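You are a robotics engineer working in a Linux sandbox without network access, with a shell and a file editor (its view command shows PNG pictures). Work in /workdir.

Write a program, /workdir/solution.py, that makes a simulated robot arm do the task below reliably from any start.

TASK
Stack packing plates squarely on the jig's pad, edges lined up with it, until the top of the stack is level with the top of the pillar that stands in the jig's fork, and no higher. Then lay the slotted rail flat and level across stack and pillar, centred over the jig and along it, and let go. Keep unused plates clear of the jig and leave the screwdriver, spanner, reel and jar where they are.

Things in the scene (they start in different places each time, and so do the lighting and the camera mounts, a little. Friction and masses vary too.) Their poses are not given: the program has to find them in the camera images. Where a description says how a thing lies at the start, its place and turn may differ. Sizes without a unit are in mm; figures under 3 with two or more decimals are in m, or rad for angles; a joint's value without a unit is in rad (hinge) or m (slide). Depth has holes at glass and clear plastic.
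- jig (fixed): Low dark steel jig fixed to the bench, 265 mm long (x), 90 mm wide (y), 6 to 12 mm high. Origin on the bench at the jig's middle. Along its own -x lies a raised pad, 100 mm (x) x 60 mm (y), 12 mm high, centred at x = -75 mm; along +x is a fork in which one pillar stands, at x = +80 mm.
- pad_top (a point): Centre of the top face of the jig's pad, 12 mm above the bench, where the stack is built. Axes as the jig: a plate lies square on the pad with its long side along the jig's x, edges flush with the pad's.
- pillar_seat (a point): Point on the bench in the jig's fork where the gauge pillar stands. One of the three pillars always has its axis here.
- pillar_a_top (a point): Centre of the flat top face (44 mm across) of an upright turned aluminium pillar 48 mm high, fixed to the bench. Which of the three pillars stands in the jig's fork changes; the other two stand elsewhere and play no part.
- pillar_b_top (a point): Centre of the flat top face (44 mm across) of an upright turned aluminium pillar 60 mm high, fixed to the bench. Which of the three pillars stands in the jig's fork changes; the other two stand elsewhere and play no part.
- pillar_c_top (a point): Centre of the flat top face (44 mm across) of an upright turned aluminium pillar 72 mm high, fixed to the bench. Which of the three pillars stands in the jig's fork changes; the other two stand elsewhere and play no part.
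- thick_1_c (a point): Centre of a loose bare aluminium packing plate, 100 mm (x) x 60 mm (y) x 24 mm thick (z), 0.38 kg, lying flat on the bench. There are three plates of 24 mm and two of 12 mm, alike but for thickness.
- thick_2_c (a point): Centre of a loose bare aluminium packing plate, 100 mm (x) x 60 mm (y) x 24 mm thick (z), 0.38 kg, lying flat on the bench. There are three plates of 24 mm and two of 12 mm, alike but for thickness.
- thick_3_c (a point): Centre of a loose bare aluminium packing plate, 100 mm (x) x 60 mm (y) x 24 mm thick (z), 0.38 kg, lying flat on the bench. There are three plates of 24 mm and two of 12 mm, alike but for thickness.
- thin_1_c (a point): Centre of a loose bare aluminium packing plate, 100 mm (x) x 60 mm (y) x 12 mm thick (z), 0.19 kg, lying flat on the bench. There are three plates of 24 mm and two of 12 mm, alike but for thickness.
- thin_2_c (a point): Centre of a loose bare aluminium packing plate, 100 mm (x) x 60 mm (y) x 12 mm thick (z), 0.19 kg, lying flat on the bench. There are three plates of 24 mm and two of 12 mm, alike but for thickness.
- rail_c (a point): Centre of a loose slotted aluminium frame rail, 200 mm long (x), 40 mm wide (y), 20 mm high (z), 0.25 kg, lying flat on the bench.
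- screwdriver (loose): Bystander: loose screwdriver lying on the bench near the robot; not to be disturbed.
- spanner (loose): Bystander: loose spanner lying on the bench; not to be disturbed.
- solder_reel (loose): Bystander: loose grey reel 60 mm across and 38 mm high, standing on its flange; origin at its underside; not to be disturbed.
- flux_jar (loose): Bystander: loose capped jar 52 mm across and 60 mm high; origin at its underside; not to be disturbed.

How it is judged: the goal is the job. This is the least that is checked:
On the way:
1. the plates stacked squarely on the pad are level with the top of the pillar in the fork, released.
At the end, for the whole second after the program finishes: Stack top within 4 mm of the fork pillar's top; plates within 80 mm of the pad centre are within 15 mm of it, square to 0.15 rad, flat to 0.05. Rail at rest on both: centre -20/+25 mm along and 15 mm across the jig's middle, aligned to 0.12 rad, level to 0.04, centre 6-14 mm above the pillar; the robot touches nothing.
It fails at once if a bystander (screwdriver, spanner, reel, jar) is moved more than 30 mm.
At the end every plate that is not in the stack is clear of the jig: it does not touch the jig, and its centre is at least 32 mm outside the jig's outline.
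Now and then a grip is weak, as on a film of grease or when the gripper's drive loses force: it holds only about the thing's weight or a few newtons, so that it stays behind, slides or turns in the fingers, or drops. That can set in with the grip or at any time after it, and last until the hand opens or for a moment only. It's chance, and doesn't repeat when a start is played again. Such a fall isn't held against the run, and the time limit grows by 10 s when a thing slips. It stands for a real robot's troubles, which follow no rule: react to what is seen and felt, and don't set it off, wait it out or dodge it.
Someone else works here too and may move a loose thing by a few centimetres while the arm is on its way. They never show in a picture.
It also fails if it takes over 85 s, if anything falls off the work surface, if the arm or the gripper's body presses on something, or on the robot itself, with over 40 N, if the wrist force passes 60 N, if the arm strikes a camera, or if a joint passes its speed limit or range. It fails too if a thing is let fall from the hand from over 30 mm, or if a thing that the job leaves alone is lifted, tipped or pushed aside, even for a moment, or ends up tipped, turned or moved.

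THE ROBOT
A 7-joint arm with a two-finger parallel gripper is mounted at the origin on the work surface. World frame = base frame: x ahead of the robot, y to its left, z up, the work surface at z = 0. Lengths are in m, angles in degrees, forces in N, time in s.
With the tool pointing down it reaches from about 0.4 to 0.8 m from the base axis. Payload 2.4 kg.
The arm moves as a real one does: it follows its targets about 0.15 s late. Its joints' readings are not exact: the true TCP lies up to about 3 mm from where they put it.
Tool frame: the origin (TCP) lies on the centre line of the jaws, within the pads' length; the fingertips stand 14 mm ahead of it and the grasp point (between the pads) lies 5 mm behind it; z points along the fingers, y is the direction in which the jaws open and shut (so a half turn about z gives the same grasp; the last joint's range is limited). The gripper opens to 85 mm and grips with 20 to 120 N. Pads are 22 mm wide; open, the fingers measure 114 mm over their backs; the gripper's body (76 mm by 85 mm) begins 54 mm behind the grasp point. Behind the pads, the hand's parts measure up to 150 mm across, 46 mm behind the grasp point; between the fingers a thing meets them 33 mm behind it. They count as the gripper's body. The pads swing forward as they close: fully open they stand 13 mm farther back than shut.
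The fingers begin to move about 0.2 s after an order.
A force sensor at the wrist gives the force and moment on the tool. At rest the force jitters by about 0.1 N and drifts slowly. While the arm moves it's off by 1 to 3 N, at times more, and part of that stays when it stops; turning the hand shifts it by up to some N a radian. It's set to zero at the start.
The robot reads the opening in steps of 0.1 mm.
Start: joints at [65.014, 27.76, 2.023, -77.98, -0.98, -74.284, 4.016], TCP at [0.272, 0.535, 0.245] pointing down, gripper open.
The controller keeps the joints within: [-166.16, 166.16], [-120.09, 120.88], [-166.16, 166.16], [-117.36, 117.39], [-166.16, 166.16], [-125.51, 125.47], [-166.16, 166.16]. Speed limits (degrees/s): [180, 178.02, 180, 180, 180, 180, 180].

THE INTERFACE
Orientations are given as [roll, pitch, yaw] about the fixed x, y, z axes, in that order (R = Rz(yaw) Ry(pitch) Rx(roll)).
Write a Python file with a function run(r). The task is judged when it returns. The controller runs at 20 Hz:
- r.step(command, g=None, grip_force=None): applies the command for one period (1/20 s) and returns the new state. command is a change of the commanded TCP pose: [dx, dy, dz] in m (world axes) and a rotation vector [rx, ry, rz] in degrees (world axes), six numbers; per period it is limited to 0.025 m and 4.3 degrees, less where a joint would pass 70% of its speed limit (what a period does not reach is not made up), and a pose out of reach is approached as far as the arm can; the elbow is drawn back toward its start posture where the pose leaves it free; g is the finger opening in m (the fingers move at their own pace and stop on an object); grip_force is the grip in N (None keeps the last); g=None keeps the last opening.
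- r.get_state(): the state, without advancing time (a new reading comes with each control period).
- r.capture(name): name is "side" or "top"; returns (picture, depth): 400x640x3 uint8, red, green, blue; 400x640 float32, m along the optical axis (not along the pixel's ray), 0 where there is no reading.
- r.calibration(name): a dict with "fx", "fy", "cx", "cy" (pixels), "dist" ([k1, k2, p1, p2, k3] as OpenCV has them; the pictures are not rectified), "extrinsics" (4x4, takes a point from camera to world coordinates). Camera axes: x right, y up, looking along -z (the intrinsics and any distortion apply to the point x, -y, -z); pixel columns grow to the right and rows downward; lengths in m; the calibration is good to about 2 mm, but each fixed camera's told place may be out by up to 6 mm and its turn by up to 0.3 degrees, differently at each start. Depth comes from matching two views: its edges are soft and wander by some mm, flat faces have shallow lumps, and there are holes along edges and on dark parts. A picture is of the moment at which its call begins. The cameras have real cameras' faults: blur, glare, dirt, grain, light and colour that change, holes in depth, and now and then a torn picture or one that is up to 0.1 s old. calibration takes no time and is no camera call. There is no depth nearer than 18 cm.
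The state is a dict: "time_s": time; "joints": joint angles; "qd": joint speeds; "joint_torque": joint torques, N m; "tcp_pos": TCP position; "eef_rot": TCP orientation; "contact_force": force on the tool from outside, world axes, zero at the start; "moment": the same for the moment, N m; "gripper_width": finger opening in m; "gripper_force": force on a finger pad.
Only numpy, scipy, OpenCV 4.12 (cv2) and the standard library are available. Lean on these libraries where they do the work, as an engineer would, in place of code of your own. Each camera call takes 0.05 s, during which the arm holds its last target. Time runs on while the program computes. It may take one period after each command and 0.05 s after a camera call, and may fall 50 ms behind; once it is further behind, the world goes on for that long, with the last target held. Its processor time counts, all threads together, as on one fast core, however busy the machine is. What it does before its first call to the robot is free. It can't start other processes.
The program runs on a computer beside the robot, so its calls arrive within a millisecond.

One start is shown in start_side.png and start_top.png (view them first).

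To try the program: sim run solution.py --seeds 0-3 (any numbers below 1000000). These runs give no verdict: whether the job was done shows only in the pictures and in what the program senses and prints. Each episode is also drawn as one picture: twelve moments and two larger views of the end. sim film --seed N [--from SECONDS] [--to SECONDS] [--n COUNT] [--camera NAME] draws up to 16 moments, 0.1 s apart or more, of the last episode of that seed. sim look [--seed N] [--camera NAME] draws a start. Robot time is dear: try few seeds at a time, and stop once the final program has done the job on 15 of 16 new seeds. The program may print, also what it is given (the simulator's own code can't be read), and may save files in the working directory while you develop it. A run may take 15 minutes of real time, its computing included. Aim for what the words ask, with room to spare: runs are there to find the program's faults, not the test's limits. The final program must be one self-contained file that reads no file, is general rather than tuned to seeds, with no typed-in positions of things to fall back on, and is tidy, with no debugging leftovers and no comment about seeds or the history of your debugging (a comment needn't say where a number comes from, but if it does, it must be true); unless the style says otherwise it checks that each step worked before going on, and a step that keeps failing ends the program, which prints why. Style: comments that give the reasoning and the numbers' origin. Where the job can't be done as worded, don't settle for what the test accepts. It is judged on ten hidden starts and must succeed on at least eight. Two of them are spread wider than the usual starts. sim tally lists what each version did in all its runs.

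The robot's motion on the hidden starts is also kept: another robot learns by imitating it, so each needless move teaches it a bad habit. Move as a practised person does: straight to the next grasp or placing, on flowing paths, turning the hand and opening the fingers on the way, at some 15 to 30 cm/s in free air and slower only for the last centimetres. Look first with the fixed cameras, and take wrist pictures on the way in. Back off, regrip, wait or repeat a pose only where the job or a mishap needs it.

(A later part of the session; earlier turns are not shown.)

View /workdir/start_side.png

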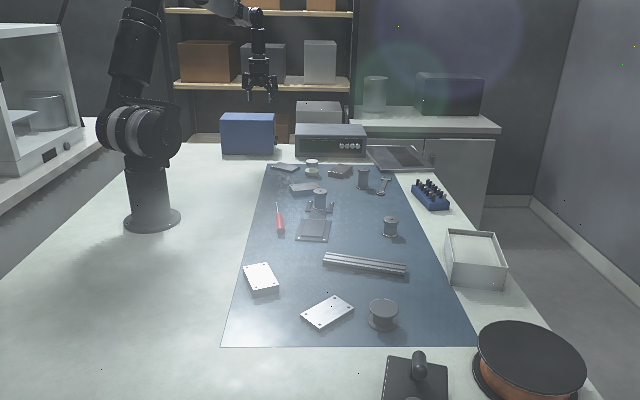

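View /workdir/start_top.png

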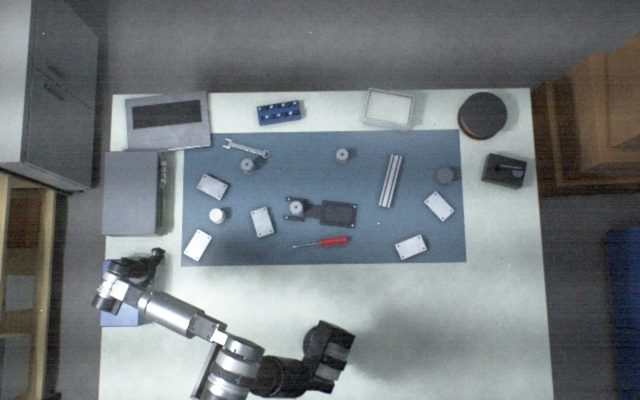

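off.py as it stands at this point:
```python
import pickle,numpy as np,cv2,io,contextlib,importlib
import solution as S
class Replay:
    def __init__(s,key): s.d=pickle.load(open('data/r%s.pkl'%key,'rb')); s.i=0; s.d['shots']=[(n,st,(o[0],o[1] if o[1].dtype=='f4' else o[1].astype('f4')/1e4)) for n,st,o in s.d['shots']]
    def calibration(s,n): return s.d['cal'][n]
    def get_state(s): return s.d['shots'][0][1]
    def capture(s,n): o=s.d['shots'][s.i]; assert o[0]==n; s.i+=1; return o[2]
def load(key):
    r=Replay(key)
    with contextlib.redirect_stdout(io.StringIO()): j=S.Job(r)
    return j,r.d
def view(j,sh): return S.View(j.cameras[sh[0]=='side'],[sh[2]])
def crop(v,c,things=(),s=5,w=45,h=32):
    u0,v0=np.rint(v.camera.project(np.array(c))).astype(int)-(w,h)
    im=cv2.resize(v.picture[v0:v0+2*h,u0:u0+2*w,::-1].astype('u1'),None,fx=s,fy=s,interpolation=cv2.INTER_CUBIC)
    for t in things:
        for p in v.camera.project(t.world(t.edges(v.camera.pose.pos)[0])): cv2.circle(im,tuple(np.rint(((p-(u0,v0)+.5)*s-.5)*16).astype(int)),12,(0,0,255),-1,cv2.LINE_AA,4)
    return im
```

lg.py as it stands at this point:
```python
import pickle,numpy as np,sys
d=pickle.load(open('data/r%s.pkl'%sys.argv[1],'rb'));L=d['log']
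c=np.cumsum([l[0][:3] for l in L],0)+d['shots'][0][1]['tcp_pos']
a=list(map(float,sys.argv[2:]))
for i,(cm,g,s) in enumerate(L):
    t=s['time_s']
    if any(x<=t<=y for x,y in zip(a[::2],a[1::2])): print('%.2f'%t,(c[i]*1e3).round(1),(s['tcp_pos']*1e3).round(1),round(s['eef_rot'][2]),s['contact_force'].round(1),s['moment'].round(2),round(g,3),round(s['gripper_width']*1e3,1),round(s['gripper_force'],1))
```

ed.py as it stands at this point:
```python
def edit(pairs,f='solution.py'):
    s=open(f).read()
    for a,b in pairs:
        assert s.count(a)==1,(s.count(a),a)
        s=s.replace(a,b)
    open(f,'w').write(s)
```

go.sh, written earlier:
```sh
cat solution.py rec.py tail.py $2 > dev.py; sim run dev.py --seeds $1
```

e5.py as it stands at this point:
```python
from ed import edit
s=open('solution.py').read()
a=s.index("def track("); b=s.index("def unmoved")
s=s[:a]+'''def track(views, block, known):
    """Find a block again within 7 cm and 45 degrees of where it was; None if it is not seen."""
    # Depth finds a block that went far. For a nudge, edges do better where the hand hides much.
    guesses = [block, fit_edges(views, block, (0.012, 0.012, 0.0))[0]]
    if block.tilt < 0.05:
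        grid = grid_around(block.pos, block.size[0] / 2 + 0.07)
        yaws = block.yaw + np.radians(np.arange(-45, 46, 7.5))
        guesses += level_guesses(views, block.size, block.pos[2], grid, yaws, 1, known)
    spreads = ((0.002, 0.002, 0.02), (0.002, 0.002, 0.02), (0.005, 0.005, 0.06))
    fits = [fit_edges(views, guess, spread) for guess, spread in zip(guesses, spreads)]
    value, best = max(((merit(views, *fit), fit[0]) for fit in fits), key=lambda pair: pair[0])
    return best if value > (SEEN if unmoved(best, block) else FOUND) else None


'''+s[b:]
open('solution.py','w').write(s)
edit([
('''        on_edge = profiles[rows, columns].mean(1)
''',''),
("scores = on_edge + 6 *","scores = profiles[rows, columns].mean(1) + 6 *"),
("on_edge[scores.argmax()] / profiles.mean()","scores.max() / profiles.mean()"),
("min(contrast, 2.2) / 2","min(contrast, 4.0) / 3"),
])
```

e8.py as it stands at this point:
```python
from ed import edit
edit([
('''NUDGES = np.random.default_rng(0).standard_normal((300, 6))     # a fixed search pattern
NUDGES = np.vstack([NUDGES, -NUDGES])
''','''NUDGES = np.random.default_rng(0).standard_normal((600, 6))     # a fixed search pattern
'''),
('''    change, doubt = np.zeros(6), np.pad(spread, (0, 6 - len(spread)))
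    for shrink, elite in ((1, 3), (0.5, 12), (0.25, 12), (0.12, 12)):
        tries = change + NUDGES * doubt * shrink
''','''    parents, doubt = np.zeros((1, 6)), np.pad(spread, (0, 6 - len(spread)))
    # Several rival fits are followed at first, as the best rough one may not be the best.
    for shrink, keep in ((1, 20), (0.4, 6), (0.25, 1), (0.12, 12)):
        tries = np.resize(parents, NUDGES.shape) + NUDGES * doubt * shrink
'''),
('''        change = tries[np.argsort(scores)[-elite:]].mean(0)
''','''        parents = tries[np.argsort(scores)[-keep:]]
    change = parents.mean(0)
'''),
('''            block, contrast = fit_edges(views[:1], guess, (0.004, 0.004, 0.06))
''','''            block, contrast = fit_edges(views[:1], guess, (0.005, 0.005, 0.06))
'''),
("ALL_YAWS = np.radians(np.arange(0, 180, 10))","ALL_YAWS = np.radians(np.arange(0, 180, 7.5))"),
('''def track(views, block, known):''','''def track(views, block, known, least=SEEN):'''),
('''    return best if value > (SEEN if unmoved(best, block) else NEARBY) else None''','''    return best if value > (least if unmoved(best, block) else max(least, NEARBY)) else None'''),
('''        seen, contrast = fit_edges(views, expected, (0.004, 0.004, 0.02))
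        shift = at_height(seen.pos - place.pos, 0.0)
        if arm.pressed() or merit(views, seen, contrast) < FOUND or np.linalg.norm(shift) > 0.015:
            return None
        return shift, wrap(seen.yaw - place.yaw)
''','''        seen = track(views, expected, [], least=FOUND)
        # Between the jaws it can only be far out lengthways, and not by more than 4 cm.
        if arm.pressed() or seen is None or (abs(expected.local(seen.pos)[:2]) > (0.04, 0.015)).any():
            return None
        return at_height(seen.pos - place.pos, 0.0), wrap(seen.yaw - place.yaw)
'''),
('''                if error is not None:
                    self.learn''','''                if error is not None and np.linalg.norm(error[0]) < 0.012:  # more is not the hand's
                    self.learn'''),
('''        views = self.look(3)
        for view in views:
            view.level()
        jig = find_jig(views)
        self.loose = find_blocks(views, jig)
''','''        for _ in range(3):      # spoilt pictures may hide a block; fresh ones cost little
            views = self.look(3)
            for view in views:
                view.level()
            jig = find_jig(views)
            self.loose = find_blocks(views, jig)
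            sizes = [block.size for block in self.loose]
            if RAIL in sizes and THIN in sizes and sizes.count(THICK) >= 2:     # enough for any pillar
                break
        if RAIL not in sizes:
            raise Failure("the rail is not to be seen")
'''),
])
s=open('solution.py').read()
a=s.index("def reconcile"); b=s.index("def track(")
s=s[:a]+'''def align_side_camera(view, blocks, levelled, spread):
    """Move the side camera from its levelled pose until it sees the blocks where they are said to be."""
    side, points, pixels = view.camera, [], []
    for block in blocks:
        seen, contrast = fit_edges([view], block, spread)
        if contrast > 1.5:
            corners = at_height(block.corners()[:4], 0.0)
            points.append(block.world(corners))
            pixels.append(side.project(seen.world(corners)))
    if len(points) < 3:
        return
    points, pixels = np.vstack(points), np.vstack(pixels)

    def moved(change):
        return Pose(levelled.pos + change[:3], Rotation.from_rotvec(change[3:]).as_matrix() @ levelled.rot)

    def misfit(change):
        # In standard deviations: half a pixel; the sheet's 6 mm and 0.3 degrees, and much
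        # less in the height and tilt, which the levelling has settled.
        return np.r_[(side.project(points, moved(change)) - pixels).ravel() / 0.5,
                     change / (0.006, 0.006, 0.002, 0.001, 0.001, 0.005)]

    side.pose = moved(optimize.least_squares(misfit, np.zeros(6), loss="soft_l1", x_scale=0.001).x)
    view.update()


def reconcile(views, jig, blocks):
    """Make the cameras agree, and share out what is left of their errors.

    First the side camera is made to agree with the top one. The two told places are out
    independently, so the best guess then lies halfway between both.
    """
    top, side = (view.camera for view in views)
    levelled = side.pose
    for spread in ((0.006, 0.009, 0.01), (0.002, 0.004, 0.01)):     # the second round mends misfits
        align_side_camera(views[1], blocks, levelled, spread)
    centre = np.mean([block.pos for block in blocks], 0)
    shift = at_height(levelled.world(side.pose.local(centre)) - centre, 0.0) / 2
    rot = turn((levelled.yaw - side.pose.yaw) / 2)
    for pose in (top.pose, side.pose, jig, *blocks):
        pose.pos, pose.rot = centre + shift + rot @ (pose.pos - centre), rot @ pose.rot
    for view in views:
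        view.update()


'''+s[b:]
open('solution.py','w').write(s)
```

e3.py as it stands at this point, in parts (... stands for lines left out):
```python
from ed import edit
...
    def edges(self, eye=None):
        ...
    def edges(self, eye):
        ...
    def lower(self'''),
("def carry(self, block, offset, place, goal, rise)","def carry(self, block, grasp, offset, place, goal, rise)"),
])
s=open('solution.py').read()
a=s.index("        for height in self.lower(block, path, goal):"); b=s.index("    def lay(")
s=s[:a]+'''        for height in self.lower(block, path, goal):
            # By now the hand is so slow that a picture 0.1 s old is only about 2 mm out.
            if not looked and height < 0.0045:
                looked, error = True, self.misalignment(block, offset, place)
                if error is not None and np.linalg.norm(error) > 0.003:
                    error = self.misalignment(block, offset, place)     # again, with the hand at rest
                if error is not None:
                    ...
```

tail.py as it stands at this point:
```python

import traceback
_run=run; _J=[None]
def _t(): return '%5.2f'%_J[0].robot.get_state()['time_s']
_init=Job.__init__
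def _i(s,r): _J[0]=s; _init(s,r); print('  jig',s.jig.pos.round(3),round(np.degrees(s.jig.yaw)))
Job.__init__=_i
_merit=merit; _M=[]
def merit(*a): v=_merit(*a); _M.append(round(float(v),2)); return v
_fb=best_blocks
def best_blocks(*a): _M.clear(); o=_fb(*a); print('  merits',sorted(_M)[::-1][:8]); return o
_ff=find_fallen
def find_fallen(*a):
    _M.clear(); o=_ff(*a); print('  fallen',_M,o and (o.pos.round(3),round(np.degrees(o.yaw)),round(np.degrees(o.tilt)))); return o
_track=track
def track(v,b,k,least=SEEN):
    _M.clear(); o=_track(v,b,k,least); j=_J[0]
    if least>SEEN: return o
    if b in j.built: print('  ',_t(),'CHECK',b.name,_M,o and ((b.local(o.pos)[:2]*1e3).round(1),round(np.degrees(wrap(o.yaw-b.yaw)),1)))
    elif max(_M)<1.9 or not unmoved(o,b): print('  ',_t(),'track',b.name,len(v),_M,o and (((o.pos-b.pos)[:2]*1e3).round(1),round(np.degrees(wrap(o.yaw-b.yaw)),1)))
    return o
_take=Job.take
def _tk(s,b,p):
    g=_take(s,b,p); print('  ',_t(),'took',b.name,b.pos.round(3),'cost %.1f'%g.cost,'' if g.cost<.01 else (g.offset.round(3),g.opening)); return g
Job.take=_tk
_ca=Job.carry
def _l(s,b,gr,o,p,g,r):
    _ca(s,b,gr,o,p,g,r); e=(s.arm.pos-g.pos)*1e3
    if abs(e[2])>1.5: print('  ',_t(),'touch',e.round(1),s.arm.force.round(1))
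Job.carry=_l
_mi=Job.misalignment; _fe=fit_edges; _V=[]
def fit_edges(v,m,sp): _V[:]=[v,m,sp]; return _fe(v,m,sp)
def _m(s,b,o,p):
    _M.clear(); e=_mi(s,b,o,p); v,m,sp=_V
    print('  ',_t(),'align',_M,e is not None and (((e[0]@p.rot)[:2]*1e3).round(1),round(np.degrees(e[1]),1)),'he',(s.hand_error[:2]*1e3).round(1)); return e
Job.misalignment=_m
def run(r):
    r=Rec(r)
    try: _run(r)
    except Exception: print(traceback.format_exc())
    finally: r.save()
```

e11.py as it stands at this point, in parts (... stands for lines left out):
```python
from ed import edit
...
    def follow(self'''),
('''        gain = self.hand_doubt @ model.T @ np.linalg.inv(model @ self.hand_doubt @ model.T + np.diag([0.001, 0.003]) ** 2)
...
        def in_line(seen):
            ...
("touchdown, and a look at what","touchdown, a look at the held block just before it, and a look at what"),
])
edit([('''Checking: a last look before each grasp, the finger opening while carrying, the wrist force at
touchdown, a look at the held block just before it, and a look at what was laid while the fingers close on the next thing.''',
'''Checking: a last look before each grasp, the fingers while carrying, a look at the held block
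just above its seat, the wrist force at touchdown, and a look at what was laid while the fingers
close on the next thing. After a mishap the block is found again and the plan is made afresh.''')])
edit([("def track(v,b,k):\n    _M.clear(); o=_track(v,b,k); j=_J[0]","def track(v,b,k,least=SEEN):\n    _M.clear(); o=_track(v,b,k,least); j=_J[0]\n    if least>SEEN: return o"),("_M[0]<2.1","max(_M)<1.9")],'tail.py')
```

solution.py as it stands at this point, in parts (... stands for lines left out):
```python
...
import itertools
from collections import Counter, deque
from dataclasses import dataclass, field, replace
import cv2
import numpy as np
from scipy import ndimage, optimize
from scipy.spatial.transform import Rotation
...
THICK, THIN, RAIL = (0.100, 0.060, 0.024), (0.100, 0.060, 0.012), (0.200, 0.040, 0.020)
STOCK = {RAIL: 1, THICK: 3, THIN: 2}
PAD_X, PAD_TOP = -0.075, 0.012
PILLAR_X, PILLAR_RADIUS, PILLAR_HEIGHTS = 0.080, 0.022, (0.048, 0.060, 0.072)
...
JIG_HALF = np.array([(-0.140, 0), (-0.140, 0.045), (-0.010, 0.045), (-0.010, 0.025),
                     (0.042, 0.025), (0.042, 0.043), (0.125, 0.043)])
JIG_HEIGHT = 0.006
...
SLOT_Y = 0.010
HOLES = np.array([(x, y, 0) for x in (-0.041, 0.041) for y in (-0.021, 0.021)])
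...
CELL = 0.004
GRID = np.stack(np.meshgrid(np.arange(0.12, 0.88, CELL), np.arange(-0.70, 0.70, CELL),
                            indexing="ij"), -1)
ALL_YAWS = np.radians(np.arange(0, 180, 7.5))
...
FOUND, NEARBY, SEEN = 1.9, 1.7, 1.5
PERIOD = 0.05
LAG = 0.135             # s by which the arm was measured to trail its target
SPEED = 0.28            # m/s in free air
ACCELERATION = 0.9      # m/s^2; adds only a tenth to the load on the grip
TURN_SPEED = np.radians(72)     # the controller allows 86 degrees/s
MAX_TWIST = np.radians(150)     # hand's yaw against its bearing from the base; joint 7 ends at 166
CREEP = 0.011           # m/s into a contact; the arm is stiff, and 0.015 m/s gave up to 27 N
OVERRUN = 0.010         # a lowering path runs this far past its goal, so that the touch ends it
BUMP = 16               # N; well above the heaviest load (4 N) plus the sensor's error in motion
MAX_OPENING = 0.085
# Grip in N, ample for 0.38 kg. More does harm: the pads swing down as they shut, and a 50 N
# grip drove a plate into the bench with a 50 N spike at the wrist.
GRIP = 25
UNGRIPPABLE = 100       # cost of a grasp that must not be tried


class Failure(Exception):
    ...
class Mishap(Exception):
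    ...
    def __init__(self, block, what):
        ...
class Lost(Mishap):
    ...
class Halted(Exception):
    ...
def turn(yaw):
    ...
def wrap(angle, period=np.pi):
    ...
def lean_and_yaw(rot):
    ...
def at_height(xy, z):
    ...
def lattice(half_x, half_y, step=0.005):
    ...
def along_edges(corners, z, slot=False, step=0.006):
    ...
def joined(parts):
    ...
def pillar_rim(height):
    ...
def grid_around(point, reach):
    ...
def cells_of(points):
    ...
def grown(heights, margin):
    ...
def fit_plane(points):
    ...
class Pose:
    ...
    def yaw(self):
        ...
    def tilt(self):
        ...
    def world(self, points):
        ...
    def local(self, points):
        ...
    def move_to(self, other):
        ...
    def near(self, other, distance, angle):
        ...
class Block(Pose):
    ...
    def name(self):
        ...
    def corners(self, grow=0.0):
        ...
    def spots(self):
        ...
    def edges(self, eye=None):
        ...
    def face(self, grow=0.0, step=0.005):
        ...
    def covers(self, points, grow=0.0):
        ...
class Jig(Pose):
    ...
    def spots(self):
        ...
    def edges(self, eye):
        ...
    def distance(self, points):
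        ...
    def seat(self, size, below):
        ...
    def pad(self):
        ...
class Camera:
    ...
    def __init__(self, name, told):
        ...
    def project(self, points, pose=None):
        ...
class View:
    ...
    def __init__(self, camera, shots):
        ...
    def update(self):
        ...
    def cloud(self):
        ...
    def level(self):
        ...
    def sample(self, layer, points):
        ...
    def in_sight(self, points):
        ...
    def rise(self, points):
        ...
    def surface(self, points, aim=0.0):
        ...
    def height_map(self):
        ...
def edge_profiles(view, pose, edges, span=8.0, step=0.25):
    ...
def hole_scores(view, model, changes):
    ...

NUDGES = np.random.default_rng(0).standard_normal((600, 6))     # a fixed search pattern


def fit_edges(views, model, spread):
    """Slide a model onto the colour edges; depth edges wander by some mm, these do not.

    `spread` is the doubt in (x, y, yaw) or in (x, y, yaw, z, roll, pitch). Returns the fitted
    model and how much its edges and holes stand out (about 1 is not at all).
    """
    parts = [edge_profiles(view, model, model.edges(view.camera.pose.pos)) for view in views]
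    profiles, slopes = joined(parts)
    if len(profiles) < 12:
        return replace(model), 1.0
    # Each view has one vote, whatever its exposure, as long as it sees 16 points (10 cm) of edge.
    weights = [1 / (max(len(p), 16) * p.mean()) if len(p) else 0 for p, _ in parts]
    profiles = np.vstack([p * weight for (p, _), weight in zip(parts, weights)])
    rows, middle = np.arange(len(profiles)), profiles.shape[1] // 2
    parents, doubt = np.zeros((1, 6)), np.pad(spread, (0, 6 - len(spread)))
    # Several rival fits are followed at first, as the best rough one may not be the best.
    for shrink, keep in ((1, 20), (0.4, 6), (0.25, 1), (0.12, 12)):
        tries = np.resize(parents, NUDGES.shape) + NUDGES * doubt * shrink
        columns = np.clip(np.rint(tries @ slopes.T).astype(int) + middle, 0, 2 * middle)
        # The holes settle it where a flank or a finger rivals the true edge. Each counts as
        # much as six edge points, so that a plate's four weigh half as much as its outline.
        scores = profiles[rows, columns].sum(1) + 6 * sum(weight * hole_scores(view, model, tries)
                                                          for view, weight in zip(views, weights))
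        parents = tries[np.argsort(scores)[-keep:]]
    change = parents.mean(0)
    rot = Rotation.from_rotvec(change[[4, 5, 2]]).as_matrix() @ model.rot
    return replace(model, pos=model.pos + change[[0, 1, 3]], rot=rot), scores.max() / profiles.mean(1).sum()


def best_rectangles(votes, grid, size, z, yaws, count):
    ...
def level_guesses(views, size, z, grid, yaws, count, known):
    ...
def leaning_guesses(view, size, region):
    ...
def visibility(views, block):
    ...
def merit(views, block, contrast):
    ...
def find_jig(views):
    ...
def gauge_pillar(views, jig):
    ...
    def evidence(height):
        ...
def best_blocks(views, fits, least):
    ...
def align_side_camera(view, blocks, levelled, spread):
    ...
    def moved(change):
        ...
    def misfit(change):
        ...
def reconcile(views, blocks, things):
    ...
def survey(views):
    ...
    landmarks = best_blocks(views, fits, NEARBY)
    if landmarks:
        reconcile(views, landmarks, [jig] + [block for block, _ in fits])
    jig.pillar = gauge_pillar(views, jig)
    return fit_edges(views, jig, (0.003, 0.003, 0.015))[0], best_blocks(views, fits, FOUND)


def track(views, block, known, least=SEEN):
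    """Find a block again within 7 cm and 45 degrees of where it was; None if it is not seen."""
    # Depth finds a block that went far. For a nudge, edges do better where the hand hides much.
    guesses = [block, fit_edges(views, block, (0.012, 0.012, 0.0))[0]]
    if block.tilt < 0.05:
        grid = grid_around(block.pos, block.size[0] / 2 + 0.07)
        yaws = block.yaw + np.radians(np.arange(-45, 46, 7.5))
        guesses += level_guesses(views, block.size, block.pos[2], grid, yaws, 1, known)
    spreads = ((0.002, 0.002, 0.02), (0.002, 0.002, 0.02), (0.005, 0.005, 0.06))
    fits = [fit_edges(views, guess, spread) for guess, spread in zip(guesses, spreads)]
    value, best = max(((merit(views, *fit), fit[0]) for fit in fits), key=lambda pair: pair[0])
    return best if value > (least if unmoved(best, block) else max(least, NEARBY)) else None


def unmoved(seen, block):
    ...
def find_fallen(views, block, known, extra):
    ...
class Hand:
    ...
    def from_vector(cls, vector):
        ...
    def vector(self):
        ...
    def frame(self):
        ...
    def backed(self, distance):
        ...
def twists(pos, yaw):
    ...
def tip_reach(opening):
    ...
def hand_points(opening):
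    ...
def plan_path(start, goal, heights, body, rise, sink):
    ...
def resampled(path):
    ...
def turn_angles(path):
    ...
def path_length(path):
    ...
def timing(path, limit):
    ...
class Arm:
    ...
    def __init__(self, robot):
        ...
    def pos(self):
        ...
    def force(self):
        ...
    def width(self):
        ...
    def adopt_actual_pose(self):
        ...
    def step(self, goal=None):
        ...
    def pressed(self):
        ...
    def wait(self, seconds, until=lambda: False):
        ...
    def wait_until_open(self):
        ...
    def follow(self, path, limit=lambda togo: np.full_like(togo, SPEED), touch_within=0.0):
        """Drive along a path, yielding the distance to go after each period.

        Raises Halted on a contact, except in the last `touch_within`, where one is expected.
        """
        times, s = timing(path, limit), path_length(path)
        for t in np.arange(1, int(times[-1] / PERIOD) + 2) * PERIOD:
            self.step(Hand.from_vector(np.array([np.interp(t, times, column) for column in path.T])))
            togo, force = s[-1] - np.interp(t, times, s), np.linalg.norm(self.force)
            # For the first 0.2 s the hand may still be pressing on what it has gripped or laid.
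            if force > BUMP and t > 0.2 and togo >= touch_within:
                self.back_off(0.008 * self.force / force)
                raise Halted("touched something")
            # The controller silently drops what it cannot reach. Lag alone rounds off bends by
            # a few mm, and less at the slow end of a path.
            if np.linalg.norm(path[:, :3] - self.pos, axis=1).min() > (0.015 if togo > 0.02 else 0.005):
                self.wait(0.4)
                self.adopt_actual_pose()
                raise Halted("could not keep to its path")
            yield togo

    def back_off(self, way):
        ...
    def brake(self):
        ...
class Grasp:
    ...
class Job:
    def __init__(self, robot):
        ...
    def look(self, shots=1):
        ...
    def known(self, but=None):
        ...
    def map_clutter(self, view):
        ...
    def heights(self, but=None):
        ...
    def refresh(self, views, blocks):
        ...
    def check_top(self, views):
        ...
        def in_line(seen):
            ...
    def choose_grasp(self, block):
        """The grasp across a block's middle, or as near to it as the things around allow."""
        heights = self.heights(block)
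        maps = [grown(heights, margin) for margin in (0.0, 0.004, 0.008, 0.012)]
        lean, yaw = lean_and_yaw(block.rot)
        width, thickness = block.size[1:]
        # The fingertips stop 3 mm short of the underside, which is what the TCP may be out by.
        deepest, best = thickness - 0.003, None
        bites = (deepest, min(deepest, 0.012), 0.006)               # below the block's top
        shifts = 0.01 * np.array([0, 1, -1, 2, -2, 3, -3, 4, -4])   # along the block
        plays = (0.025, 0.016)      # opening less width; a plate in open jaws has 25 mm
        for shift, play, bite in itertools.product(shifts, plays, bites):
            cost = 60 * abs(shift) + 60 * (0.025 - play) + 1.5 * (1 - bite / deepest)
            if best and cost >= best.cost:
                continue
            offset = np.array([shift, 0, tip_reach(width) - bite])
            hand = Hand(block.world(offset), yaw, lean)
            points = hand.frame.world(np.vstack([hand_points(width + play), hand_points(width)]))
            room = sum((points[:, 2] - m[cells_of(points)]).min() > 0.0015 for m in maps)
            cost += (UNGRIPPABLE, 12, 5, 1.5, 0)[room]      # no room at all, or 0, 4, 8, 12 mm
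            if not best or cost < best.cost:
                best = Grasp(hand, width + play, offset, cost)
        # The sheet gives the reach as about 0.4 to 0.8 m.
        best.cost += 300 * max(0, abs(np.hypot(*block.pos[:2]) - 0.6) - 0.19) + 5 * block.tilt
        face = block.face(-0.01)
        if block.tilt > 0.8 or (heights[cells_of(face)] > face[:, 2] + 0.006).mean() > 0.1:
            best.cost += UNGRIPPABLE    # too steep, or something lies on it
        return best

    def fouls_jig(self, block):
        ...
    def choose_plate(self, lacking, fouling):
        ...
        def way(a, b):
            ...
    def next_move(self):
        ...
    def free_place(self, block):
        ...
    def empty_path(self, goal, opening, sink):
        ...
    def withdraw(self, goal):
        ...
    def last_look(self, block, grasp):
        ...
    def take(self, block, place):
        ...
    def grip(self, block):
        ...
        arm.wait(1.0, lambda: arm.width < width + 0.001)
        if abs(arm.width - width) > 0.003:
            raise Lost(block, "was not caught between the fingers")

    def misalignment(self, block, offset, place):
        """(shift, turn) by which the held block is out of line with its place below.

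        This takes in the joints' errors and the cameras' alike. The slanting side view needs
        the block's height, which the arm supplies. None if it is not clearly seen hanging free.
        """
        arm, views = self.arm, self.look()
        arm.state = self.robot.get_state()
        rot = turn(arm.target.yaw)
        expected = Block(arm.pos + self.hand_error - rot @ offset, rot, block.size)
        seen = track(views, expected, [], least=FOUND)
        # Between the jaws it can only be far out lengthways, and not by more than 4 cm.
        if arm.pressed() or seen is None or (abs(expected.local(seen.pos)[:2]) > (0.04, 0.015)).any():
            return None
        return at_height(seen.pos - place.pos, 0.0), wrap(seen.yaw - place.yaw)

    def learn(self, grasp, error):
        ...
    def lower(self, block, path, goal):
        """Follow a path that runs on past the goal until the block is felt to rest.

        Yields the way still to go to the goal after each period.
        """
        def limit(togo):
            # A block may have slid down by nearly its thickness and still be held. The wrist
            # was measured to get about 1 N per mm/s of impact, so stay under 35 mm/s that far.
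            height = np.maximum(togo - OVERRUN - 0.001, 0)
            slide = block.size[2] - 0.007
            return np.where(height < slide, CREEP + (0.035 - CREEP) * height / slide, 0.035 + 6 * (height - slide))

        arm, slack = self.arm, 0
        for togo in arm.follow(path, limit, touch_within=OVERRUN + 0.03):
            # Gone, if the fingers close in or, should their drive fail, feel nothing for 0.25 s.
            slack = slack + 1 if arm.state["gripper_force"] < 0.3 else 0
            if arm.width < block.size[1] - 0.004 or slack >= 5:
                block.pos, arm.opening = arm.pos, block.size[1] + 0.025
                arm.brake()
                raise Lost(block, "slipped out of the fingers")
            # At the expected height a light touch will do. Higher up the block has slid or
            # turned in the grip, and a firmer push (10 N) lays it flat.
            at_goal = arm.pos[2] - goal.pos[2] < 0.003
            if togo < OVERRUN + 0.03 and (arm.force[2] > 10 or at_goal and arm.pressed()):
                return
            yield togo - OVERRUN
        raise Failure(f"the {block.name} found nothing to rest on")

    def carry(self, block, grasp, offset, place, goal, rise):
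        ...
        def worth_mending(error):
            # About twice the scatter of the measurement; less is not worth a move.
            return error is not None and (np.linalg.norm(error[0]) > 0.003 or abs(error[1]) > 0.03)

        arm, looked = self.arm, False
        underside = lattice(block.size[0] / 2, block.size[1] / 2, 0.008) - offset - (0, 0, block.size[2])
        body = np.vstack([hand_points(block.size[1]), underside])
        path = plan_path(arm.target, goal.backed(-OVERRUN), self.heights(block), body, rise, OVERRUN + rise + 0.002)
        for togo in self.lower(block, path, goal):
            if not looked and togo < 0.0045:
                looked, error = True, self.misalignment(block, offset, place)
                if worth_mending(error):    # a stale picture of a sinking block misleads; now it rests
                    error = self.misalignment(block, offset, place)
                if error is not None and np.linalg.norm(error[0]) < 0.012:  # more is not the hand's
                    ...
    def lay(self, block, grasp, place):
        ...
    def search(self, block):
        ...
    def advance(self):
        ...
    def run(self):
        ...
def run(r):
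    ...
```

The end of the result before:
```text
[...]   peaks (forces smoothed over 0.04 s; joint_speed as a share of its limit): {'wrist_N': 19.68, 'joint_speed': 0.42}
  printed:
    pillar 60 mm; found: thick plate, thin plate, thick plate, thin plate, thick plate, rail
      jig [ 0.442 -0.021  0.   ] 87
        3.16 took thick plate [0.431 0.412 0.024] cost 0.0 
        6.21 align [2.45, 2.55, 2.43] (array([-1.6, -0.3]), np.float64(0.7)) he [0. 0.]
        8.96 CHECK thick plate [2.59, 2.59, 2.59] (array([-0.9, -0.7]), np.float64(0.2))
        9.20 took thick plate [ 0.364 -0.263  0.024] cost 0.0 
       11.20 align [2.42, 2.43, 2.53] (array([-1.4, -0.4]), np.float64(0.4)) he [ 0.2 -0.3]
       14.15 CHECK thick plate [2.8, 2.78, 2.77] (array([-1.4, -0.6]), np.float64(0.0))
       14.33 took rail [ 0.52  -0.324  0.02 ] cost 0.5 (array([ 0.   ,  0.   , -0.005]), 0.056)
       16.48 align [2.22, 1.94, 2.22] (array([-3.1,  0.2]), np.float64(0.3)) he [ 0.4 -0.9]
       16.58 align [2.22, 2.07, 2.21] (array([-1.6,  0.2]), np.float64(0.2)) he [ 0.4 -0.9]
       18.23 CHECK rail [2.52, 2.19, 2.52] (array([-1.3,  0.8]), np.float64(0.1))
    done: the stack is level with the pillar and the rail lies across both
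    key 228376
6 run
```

```bash
cd /workdir; cat > a13.py <<'E'
from off import *
import glob,sys
rows=[]
for f in sorted(glob.glob('data/r[0-9]*.pkl')):
  k=f[6:12]; j,d=load(k); sh=d['shots']; pad=j.jig.pad(); out=[]
  for i in range(6,len(sh)-1):
    st=sh[i+1][1]; p=st['tcp_pos']
    if sh[i][0]=='top' and sh[i+1][0]=='side' and np.linalg.norm(p[:2]-pad.pos[:2])<.016 and .058<st['gripper_width']<.061 and st['gripper_force']>15:
        lv=(p[2]-.012-.012-.004); top=p[2]+.0124; 
        vs=[view(j,s) for s in sh[i:i+2]]; rot=S.turn(np.radians(st['eef_rot'][2]))
        c=[(abs(np.nanmedian(vs[1].rise(b.face(-.012)))),b) for b in (S.Block(np.r_[p[:2],p[2]+o],rot,sz) for sz,o in((S.THICK,.0124),(S.THIN,.0004)))]
        b=min(c,key=lambda x:x[0])[1]; f3=S.fit_edges(vs,b,(.004,.004,.01))[0]; f4=S.fit_edges(vs,b,(.004,.004,.01,.003))[0]
        out.append('%.1f r%.1f y%.1f/%.1f z%.1f'%(st['time_s'],np.nanmedian(vs[1].rise(b.face(-.012)))*1e3,pad.local(f3.pos)[0]*1e3,pad.local(f4.pos)[0]*1e3,(f4.pos-b.pos)[2]*1e3))
        if (k,round(st['time_s'])) in(('210967',7),('209927',13)) and len(rows)<3: rows.append(np.hstack([crop(v,b.pos,t,s=8,w=28,h=20) for v in vs for t in ([],[f3])]))
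  print(k,' | '.join(out))
cv2.imwrite('pics/a.png',np.vstack(rows))
E
python3 -W ignore a13.py; python3 lg.py 210967 3.8 4.6 | cut -c1-150
```

View /workdir/pics/a.png

```text
203724 12.4 r0.4 y1.2/1.1 z0.1 | 12.5 r2.2 y0.9/7.6 z-3.5 | 17.6 r-0.5 y-2.1/-0.5 z-1.5
206184 5.4 r-0.9 y2.8/3.1 z-0.3 | 5.5 r-1.6 y2.7/3.5 z-0.5 | 10.9 r-3.1 y3.7/2.2 z0.9 | 11.0 r-1.9 y3.4/2.8 z0.5
206641 5.4 r-3.7 y2.0/2.3 z-1.0 | 10.5 r-5.7 y1.2/1.4 z-0.3
206777 6.0 r-2.5 y-2.4/-1.2 z-0.6
209927 5.7 r1.9 y-0.2/-1.1 z-2.0 | 13.4 r1.4 y0.9/0.1 z-1.3 | 13.5 r3.2 y0.9/0.8 z0.1
210132 5.8 r0.7 y2.2/1.2 z0.6 | 5.9 r2.5 y2.4/1.8 z0.3 | 9.9 r0.3 y0.8/-1.5 z1.2 | 10.0 r0.7 y-0.2/-1.6 z1.0
210157 5.1 r-2.9 y-0.2/0.6 z-1.5 | 9.9 r-1.3 y1.5/1.7 z-1.2
210967 6.9 r-1.0 y-10.9/-2.4 z-4.6 | 7.0 r-1.5 y-11.3/-2.3 z-4.6
212765 5.5 r-4.9 y-6.0/-3.9 z-5.0 | 10.9 r-0.4 y1.1/1.2 z0.7
218810 8.0 r0.1 y-2.1/-2.5 z0.1 | 8.1 r0.1 y-2.2/-2.2 z-0.0 | 12.8 r-0.6 y-1.0/-0.7 z-1.4 | 18.7 r-1.5 y0.0/-0.5 z0.4
221237 5.1 r-2.1 y2.3/2.0 z-0.1 | 5.2 r-1.6 y2.2/2.6 z-0.2 | 21.3 r-0.8 y0.6/0.2 z0.3
221968 18.7 r1.0 y-1.0/-1.4 z-0.5
224875 6.2 r-0.4 y2.0/2.4 z-1.2 | 11.7 r0.4 y0.5/1.1 z-1.1 | 16.3 r-0.1 y-0.2/-0.5 z1.1
226153 6.5 r0.6 y3.9/4.8 z-0.7 | 6.7 r2.7 y4.0/4.2 z-0.3 | 12.6 r0.6 y-0.8/0.3 z-0.8 | 17.6 r0.2 y-0.6/0.6 z-1.6
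228376 6.2 r-1.7 y-3.4/-0.5 z-1.7 | 11.2 r-0.9 y-3.3/-1.7 z-0.9
230060 6.5 r-2.6 y0.6/-0.2 z-4.7 | 11.4 r1.0 y0.4/0.4 z-0.4 | 16.8 r0.8 y1.3/1.3 z0.0
230377 5.5 r-5.1 y-1.2/-0.3 z-1.4 | 5.6 r-3.4 y-1.3/-0.7 z-1.4 | 10.7 r-4.1 y-3.1/-1.6 z-1.7 | 16.0 r-4.0 y-1.2/-0.5 z-1.1
230933 5.6 r-0.5 y8.6/9.1 z-0.4 | 5.7 r-1.0 y8.3/8.5 z-0.2 | 10.2 r-1.4 y-0.7/0.2 z-1.3
231062 11.4 r-1.2 y3.7/3.7 z-0.2 | 11.5 r-0.5 y4.4/3.7 z0.5 | 17.1 r-0.7 y-0.7/-0.5 z-0.6 | 20.5 r-4.8 y-1.5/0.3 z-4.3
231596 6.5 r1.8 y-2.4/-0.6 z-1.1 | 10.4 r2.6 y-3.2/-1.4 z-1.0
233509 5.3 r0.5 y7.0/7.2 z-0.6 | 5.4 r1.4 y5.8/5.8 z0.0 | 10.0 r-0.8 y0.6/0.6 z-0.4
235179 5.7 r-1.3 y0.5/0.5 z-0.6 | 16.7 r5.0 y0.4/-0.7 z9.2 | 16.8 r-6.3 y-3.6/-1.0 z-3.4
235751 6.3 r0.9 y-5.6/-3.2 z-1.4 | 6.4 r0.7 y-5.7/-3.2 z-1.4 | 12.3 r1.0 y-1.9/-0.4 z-0.9
236029 5.7 r1.0 y1.3/1.4 z-0.2 | 9.9 r-1.5 y-2.0/0.3 z-3.6 | 15.4 r0.9 y0.5/0.0 z0.3
237234 8.2 r1.3 y-5.9/-3.9 z-1.1 | 8.3 r1.1 y-5.1/-6.2 z0.7 | 16.1 r1.1 y-2.0/-1.7 z-0.2 | 20.1 r0.8 y-0.9/0.3 z-0.6
3.81 [442.6 363.   11.6] [442.6 364.1  12.1] 80 [-0.3  0.1  0. ] [ 0.01  0.02 -0.  ] 0.048 72.8 0.0
3.86 [442.6 363.   11.6] [443.1 363.9  12.2] 80 [ 2.  -0.7  2.4] [-0.08 -0.45 -0.01] 0.048 65.9 1.1
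3.91 [442.6 363.   11.6] [443.3 363.7  12.4] 80 [-3.2 -1.4  8.5] [-0.34  0.8   0.02] 0.048 59.5 25.0
3.96 [442.6 363.   12.8] [443.3 363.7  12.3] 80 [ 0.2  0.5 12.5] [0.1  0.17 0.  ] 0.048 59.5 30.1
4.01 [442.6 363.   16.2] [443.3 363.7  12.4] 80 [1.5 1.4 7.3] [ 0.28 -0.07 -0.  ] 0.048 59.5 29.7
4.06 [442.6 363.   21.8] [442.9 363.5  12.5] 80 [ 0.3  0.1 -5.1] [ 0.04 -0.03 -0.01] 0.048 59.5 28.2
4.11 [442.9 360.6  28.9] [441.9 362.9  13.7] 80 [-0.2  0.2 -5.2] [ 0.02  0.01 -0.01] 0.048 59.5 28.2
4.16 [443.5 354.5  36. ] [441.1 362.1  16.9] 80 [-0.8  0.2 -5.9] [-0.01  0.02 -0.02] 0.048 59.5 28.2
4.21 [444.5 345.2  42.9] [441.2 361.3  22.5] 80 [-1.   0.8 -4.7] [ 0.12  0.03 -0.01] 0.048 59.5 28.2
4.26 [445.7 333.3  49.6] [442.  358.5  29.5] 80 [-0.4  2.2 -4.7] [0.21 0.01 0.01] 0.048 59.5 28.2
4.31 [447.1 320.7  55.5] [443.2 352.5  37. ] 80 [-0.1  1.7 -4.6] [ 0.17  0.02 -0.  ] 0.048 59.5 28.2
4.36 [448.4 307.8  60.7] [444.5 343.4  44.2] 80 [-0.6  1.9 -4.8] [ 0.14  0.02 -0.  ] 0.048 59.5 28.2
4.41 [449.8 294.7  65.5] [445.9 332.2  50.8] 81 [-0.4  0.4 -4. ] [ 0.06  0.03 -0.03] 0.048 59.5 28.2
4.46 [451.2 281.4  69.8] [447.4 319.9  56.8] 81 [ 0.3 -0.2 -3.6] [ 0.05 -0.    0.  ] 0.048 59.5 28.2
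4.51 [452.6 268.1  73.8] [448.9 307.   62.2] 81 [-0.2 -0.3 -3.7] [ 0.01  0.03 -0.  ] 0.048 59.5 28.2
4.56 [454.  254.7  77.6] [450.4 293.9  67. ] 81 [-0.   0.5 -4.9] [ 0.03  0.01 -0.02] 0.048 59.5 28.2
```

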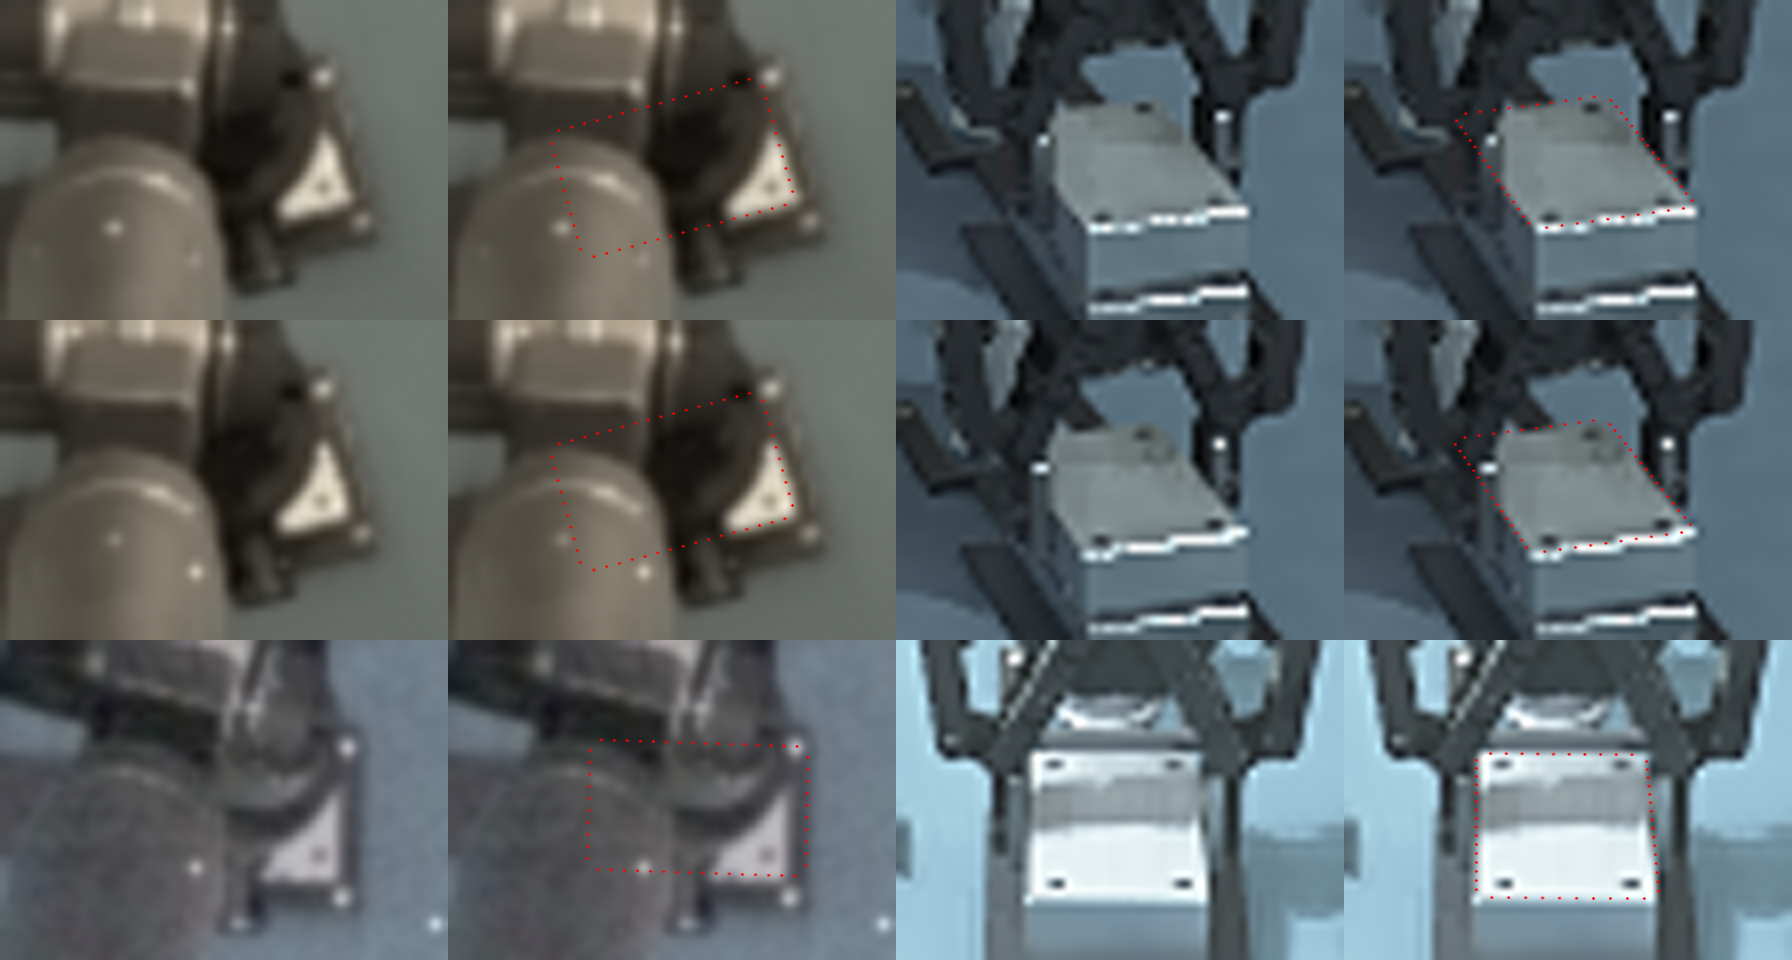

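```bash
cd /workdir; cat > e12.py <<'E'
from ed import edit
edit([
('''        This takes in the joints' errors and the cameras' alike. The slanting side view needs
        the block's height, which the arm supplies. None if it is not clearly seen hanging free.
''','''        This takes in the joints' errors and the cameras' alike. The jaws keep its turn small,
        but its height is fitted too: had it slid down, the slanting side view would take that
        for a shift. None if it is not clearly seen hanging free.
'''),
('''        seen = track(views, expected, [], least=FOUND)
        # Between the jaws it can only be far out lengthways, and not by more than 4 cm.
        if arm.pressed() or seen is None or (abs(expected.local(seen.pos)[:2]) > (0.04, 0.015)).any():
''','''        seen, contrast = fit_edges(views, expected, (0.0035, 0.0035, 0.012, 0.002))
        if arm.pressed() or merit(views, seen, contrast) < FOUND or not seen.near(expected, 0.015, 0.06):
'''),
("def track(views, block, known, least=SEEN):","def track(views, block, known):"),
("(least if unmoved(best, block) else max(least, NEARBY))","(SEEN if unmoved(best, block) else NEARBY)"),
("if error is not None and np.linalg.norm(error[0]) < 0.012:  # more is not the hand's","if error is not None:"),
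("doubt in (x, y, yaw) or in (x, y, yaw, z, roll, pitch). Returns the fitted\n    model","doubt in the first few of (x, y, yaw, z, roll, pitch). Returns the fitted\n    model"),
("        for togo in arm.follow(path, limit, touch_within=OVERRUN + 0.03):","        for period, togo in enumerate(arm.follow(path, limit, touch_within=OVERRUN + 0.03)):"),
('''            if togo < OVERRUN + 0.03 and (arm.force[2] > 10 or at_goal and arm.pressed()):
''','''            due = period >= LIFT_OFF and togo < OVERRUN + 0.03
            if due and (arm.force[2] > 10 or at_goal and arm.pressed()):
'''),
('''            # For the first 0.2 s the hand may still be pressing on what it has gripped or laid.
            if force > BUMP and t > 0.2 and togo >= touch_within:''','''            if force > BUMP and t > LIFT_OFF * PERIOD and togo >= touch_within:'''),
('''MAX_OPENING = 0.085
''','''LIFT_OFF = 4            # periods for which a lagging hand still presses on what it gripped or laid
MAX_OPENING = 0.085
'''),
("60 * (0.025 - play) + 1.5 * (1 - bite / deepest)","160 * (0.025 - play) + 2.5 * (1 - bite / deepest)"),
("(UNGRIPPABLE, 12, 5, 1.5, 0)","(UNGRIPPABLE, 12, 5, 1, 0)"),
("            cost = 60 * abs(shift)","            # About a second each for 15 mm off centre, 6 mm less play, or 40% less bite.\n            cost = 60 * abs(shift)"),
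])
edit([("def track(v,b,k,least=SEEN):\n    _M.clear(); o=_track(v,b,k,least); j=_J[0]\n    if least>SEEN: return o","def track(v,b,k):\n    _M.clear(); o=_track(v,b,k); j=_J[0]")],'tail.py')
E
python3 e12.py; cat > inj2.py <<'E'

# dev only: lay the n-th block 11 mm off, unseen, to exercise re-seating
_cnt=Counter(); _lay=Job.lay; _mi2=Job.misalignment
def _lay2(s,b,g,p):
    _cnt['n']+=1; bad=_cnt['n']==1+int(s.jig.pos[0]*1e3)%3
    if not bad: return _lay(s,b,g,p)
    print('   INJECT misplace',b.name); Job.misalignment=lambda *a:None
    _lay(s,b,g,replace(p,pos=p.world((.009,-.006,0)))); b.move_to(p); Job.misalignment=_mi2
Job.lay=_lay2
E
sh go.sh 31-34 inj2.py | grep -v -e drawn -e merits -e track
```

```text
seed 31: ran (31.43 s, 1.23 s of it while the program computed)
  peaks (forces smoothed over 0.04 s; joint_speed as a share of its limit): {'wrist_N': 15.04, 'joint_speed': 0.53}; upsets: ['thick_1 was moved 18 mm at 1.7 s']
  printed:
    pillar 72 mm; found: thin plate, thick plate, thick plate, thick plate, thin plate, rail
      jig [ 0.496 -0.062  0.   ] 89
    2.4 s: the thick plate has been moved
        3.98 took thick plate [0.443 0.364 0.024] cost 0.0 
        7.03 align [2.32] (array([-2.3,  0.8]), np.float64(0.1)) he [0. 0.]
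       10.13 CHECK thick plate [2.53, 2.53, 2.49] (array([-3. ,  1.4]), np.float64(0.1))
       10.38 took thick plate [0.396 0.154 0.024] cost 0.0 
       INJECT misplace thick plate
       15.47 CHECK thick plate [1.96, 2.63, 2.65] (array([11.3, -5.4]), np.float64(0.0))
       15.78 CHECK thick plate [2.24, 2.74, 2.71] (array([11.7, -5.6]), np.float64(-0.0))
    15.4 s: the thick plate lies out of line
       18.18 took thick plate [ 0.501 -0.125  0.06 ] cost 0.0 
       19.18 align [2.23] (array([-1.6,  0.2]), np.float64(-0.1)) he [-0.7 -0. ]
       21.93 CHECK thick plate [2.68, 2.67, 2.67] (array([-0.7,  0.6]), np.float64(-0.0))
       22.18 took thin plate [ 0.321 -0.346  0.012] cost 0.0 
       23.88 align [2.36] (array([0. , 0.6]), np.float64(-0.5)) he [-0.8 -0. ]
       26.33 CHECK thin plate [2.55, 2.56, 2.54] (array([1.4, 0.5]), np.float64(0.3))
       26.56 took rail [ 0.627 -0.246  0.02 ] cost 0.0 
       28.46 align [2.07] (array([-1. ,  0.3]), np.float64(0.2)) he [-1.  -0.1]
       30.01 CHECK rail [2.31, 2.18, 2.3] (array([0.8, 0.5]), np.float64(0.1))
    done: the stack is level with the pillar and the rail lies across both
    key 210967
seed 32: ran (33.2 s, 1.3 s of it while the program computed)
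  peaks (forces smoothed over 0.04 s; joint_speed as a share of its limit): {'wrist_N': 14.64, 'joint_speed': 0.36}
  printed:
    pillar 72 mm; found: thin plate, thick plate, thin plate, thick plate, thick plate, rail
      jig [ 0.523 -0.039  0.   ] 83
        3.81 took thick plate [0.461 0.165 0.024] cost 0.0 
       INJECT misplace thick plate
        8.79 CHECK thick plate [2.08, 2.66, 2.66] (array([11.3, -5.2]), np.float64(0.3))
        9.09 CHECK thick plate [2.13, 2.63, 2.63] (array([11.4, -5.4]), np.float64(0.4))
    8.7 s: the thick plate lies out of line
       11.24 took thick plate [ 0.52  -0.103  0.036] cost 0.0 
       12.24 align [2.45] (array([-0.2,  1.1]), np.float64(0.1)) he [0. 0.]
       15.89 CHECK thick plate [3.13, 3.12, 3.07] (array([-0.8,  0.7]), np.float64(-0.0))
       16.12 took thin plate [ 0.335 -0.307  0.012] cost 0.0 
       17.77 align [2.52] (array([ 1.5, -0.4]), np.float64(0.6)) he [-1.   0.1]
       20.23 CHECK thin plate [2.59, 2.59, 2.6] (array([ 1.3, -0.4]), np.float64(0.5))
       20.46 took thick plate [ 0.441 -0.296  0.024] cost 0.0 
       22.36 align [2.53] (array([ 2., -0.]), np.float64(0.5)) he [-0.7  0.3]
       25.26 CHECK thick plate [2.7, 2.71, 2.71] (array([ 1.7, -0.4]), np.float64(0.3))
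       25.51 took rail [ 0.527 -0.367  0.02 ] cost 0.0 
    26.0 s: the rail slipped out of the fingers
      fallen [2.66, 1.16, 2.75] (array([ 0.526, -0.366,  0.02 ]), 84, 0)
       27.68 CHECK thick plate [2.87, 2.88, 2.88] (array([ 1.8, -0.4]), np.float64(0.3))
       27.91 took rail [ 0.526 -0.366  0.02 ] cost 0.0 
       30.16 align [2.12] (array([0.6, 0. ]), np.float64(0.3)) he [-0.7  0.3]
       31.76 CHECK rail [2.67, 2.66, 2.65] (array([0.6, 0.1]), np.float64(-0.1))
    done: the stack is level with the pillar and the rail lies across both
    key 224875
seed 33: ran (33.24 s, 1.24 s of it while the program computed)
  peaks (forces smoothed over 0.04 s; joint_speed as a share of its limit): {'wrist_N': 20.7, 'joint_speed': 0.41}; upsets: ['thick_1 was moved 18 mm at 1.7 s']
  printed:
    pillar 72 mm; found: thin plate, thin plate, thick plate, thick plate, thick plate, rail
      jig [0.464 0.021 0.   ] 81
    2.3 s: the thick plate has been moved
        3.79 took thick plate [0.359 0.325 0.024] cost 1.8 (array([0.   , 0.   , 0.003]), 0.08499999999999999)
        6.49 align [2.18] (array([-0.6,  0.6]), np.float64(1.4)) he [0. 0.]
        9.24 CHECK thick plate [2.56, 2.56, 2.56] (array([-0.7,  0.2]), np.float64(0.8))
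        9.48 took thin plate [0.479 0.246 0.012] cost 0.0 
       11.38 align [2.17] (array([-1. , -0.7]), np.float64(-1.1)) he [-0.6  0. ]
       14.28 CHECK thin plate [2.59, 2.6, 2.61] (array([-0.1, -0.4]), np.float64(0.1))
       14.56 took thick plate [ 0.294 -0.323  0.024] cost 0.0 
       INJECT misplace thick plate
       20.21 CHECK thick plate [2.83, 2.85, 2.82] (array([ 7.5, -6.4]), np.float64(0.0))
       20.51 CHECK thick plate [2.79, 2.77, 2.79] (array([ 5.2, -6. ]), np.float64(-0.8))
    20.1 s: the thick plate lies out of line
       23.12 took thick plate [ 0.459 -0.048  0.072] cost 0.0 
       24.07 align [1.95] (array([3.4, 0.3]), np.float64(1.0)) he [-0.3 -0.1]
       24.17 align [2.23] (array([3., 0.]), np.float64(0.3)) he [-0.3 -0.1]
       27.52 CHECK thick plate [2.79, 2.81, 2.77] (array([ 1.3, -0.2]), np.float64(0.7))
       27.77 took rail [ 0.625 -0.337  0.02 ] cost 0.0 
       30.23 align [1.97] (array([ 1.3, -0.4]), np.float64(-0.2)) he [-0.3 -0.1]
       31.82 CHECK rail [2.49, 2.16, 2.5] (array([ 3.3, -0.3]), np.float64(-0.1))
    done: the stack is level with the pillar and the rail lies across both
    key 230060
seed 34: ran (31.93 s, 1.28 s of it while the program computed)
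  peaks (forces smoothed over 0.04 s; joint_speed as a share of its limit): {'wrist_N': 16.54, 'joint_speed': 0.28}
  printed:
    pillar 72 mm; found: thick plate, thick plate, thick plate, thin plate, rail, thin plate
      jig [0.479 0.022 0.   ] 106
        3.64 took thin plate [0.556 0.27  0.012] cost 0.0 
        5.64 align [2.29] (array([-1.8, -1.1]), np.float64(-0.3)) he [0. 0.]
        8.39 CHECK thin plate [2.76, 2.73, 2.75] (array([-0.7, -0.1]), np.float64(0.2))
        8.63 took thick plate [ 0.401 -0.308  0.024] cost 0.0 
       INJECT misplace thick plate
       13.73 CHECK thick plate [2.59, 2.76, 2.73] (array([10.1, -5.7]), np.float64(-0.2))
       14.03 CHECK thick plate [2.71, 2.81, 2.79] (array([10.2, -5.8]), np.float64(-0.2))
    13.6 s: the thick plate lies out of line
       16.58 took thick plate [ 0.503 -0.039  0.048] cost 0.0 
       17.53 align [2.2] (array([-1. ,  0.3]), np.float64(-0.4)) he [1.  0.2]
       20.63 CHECK thick plate [2.77, 2.76, 2.75] (array([-0.9,  0.7]), np.float64(0.1))
       20.88 took thick plate [0.454 0.253 0.024] cost 0.0 
       23.23 align [2.26] (array([-1.7, -0.1]), np.float64(-0.4)) he [0.9 0.1]
       26.23 CHECK thick plate [2.72, 2.71, 2.68] (array([-2.7,  0.6]), np.float64(-0.1))
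       26.48 took rail [ 0.616 -0.333  0.02 ] cost 1.0 (array([ 0.   ,  0.   , -0.005]), 0.065)
       28.88 align [2.07] (array([1.4, 1.3]), np.float64(0.3)) he [1.  0.1]
       30.48 CHECK rail [2.6, 2.17, 2.59] (array([4.7, 1.1]), np.float64(-0.1))
    done: the stack is level with the pillar and the rail lies across both
    key 209927
4 run
```

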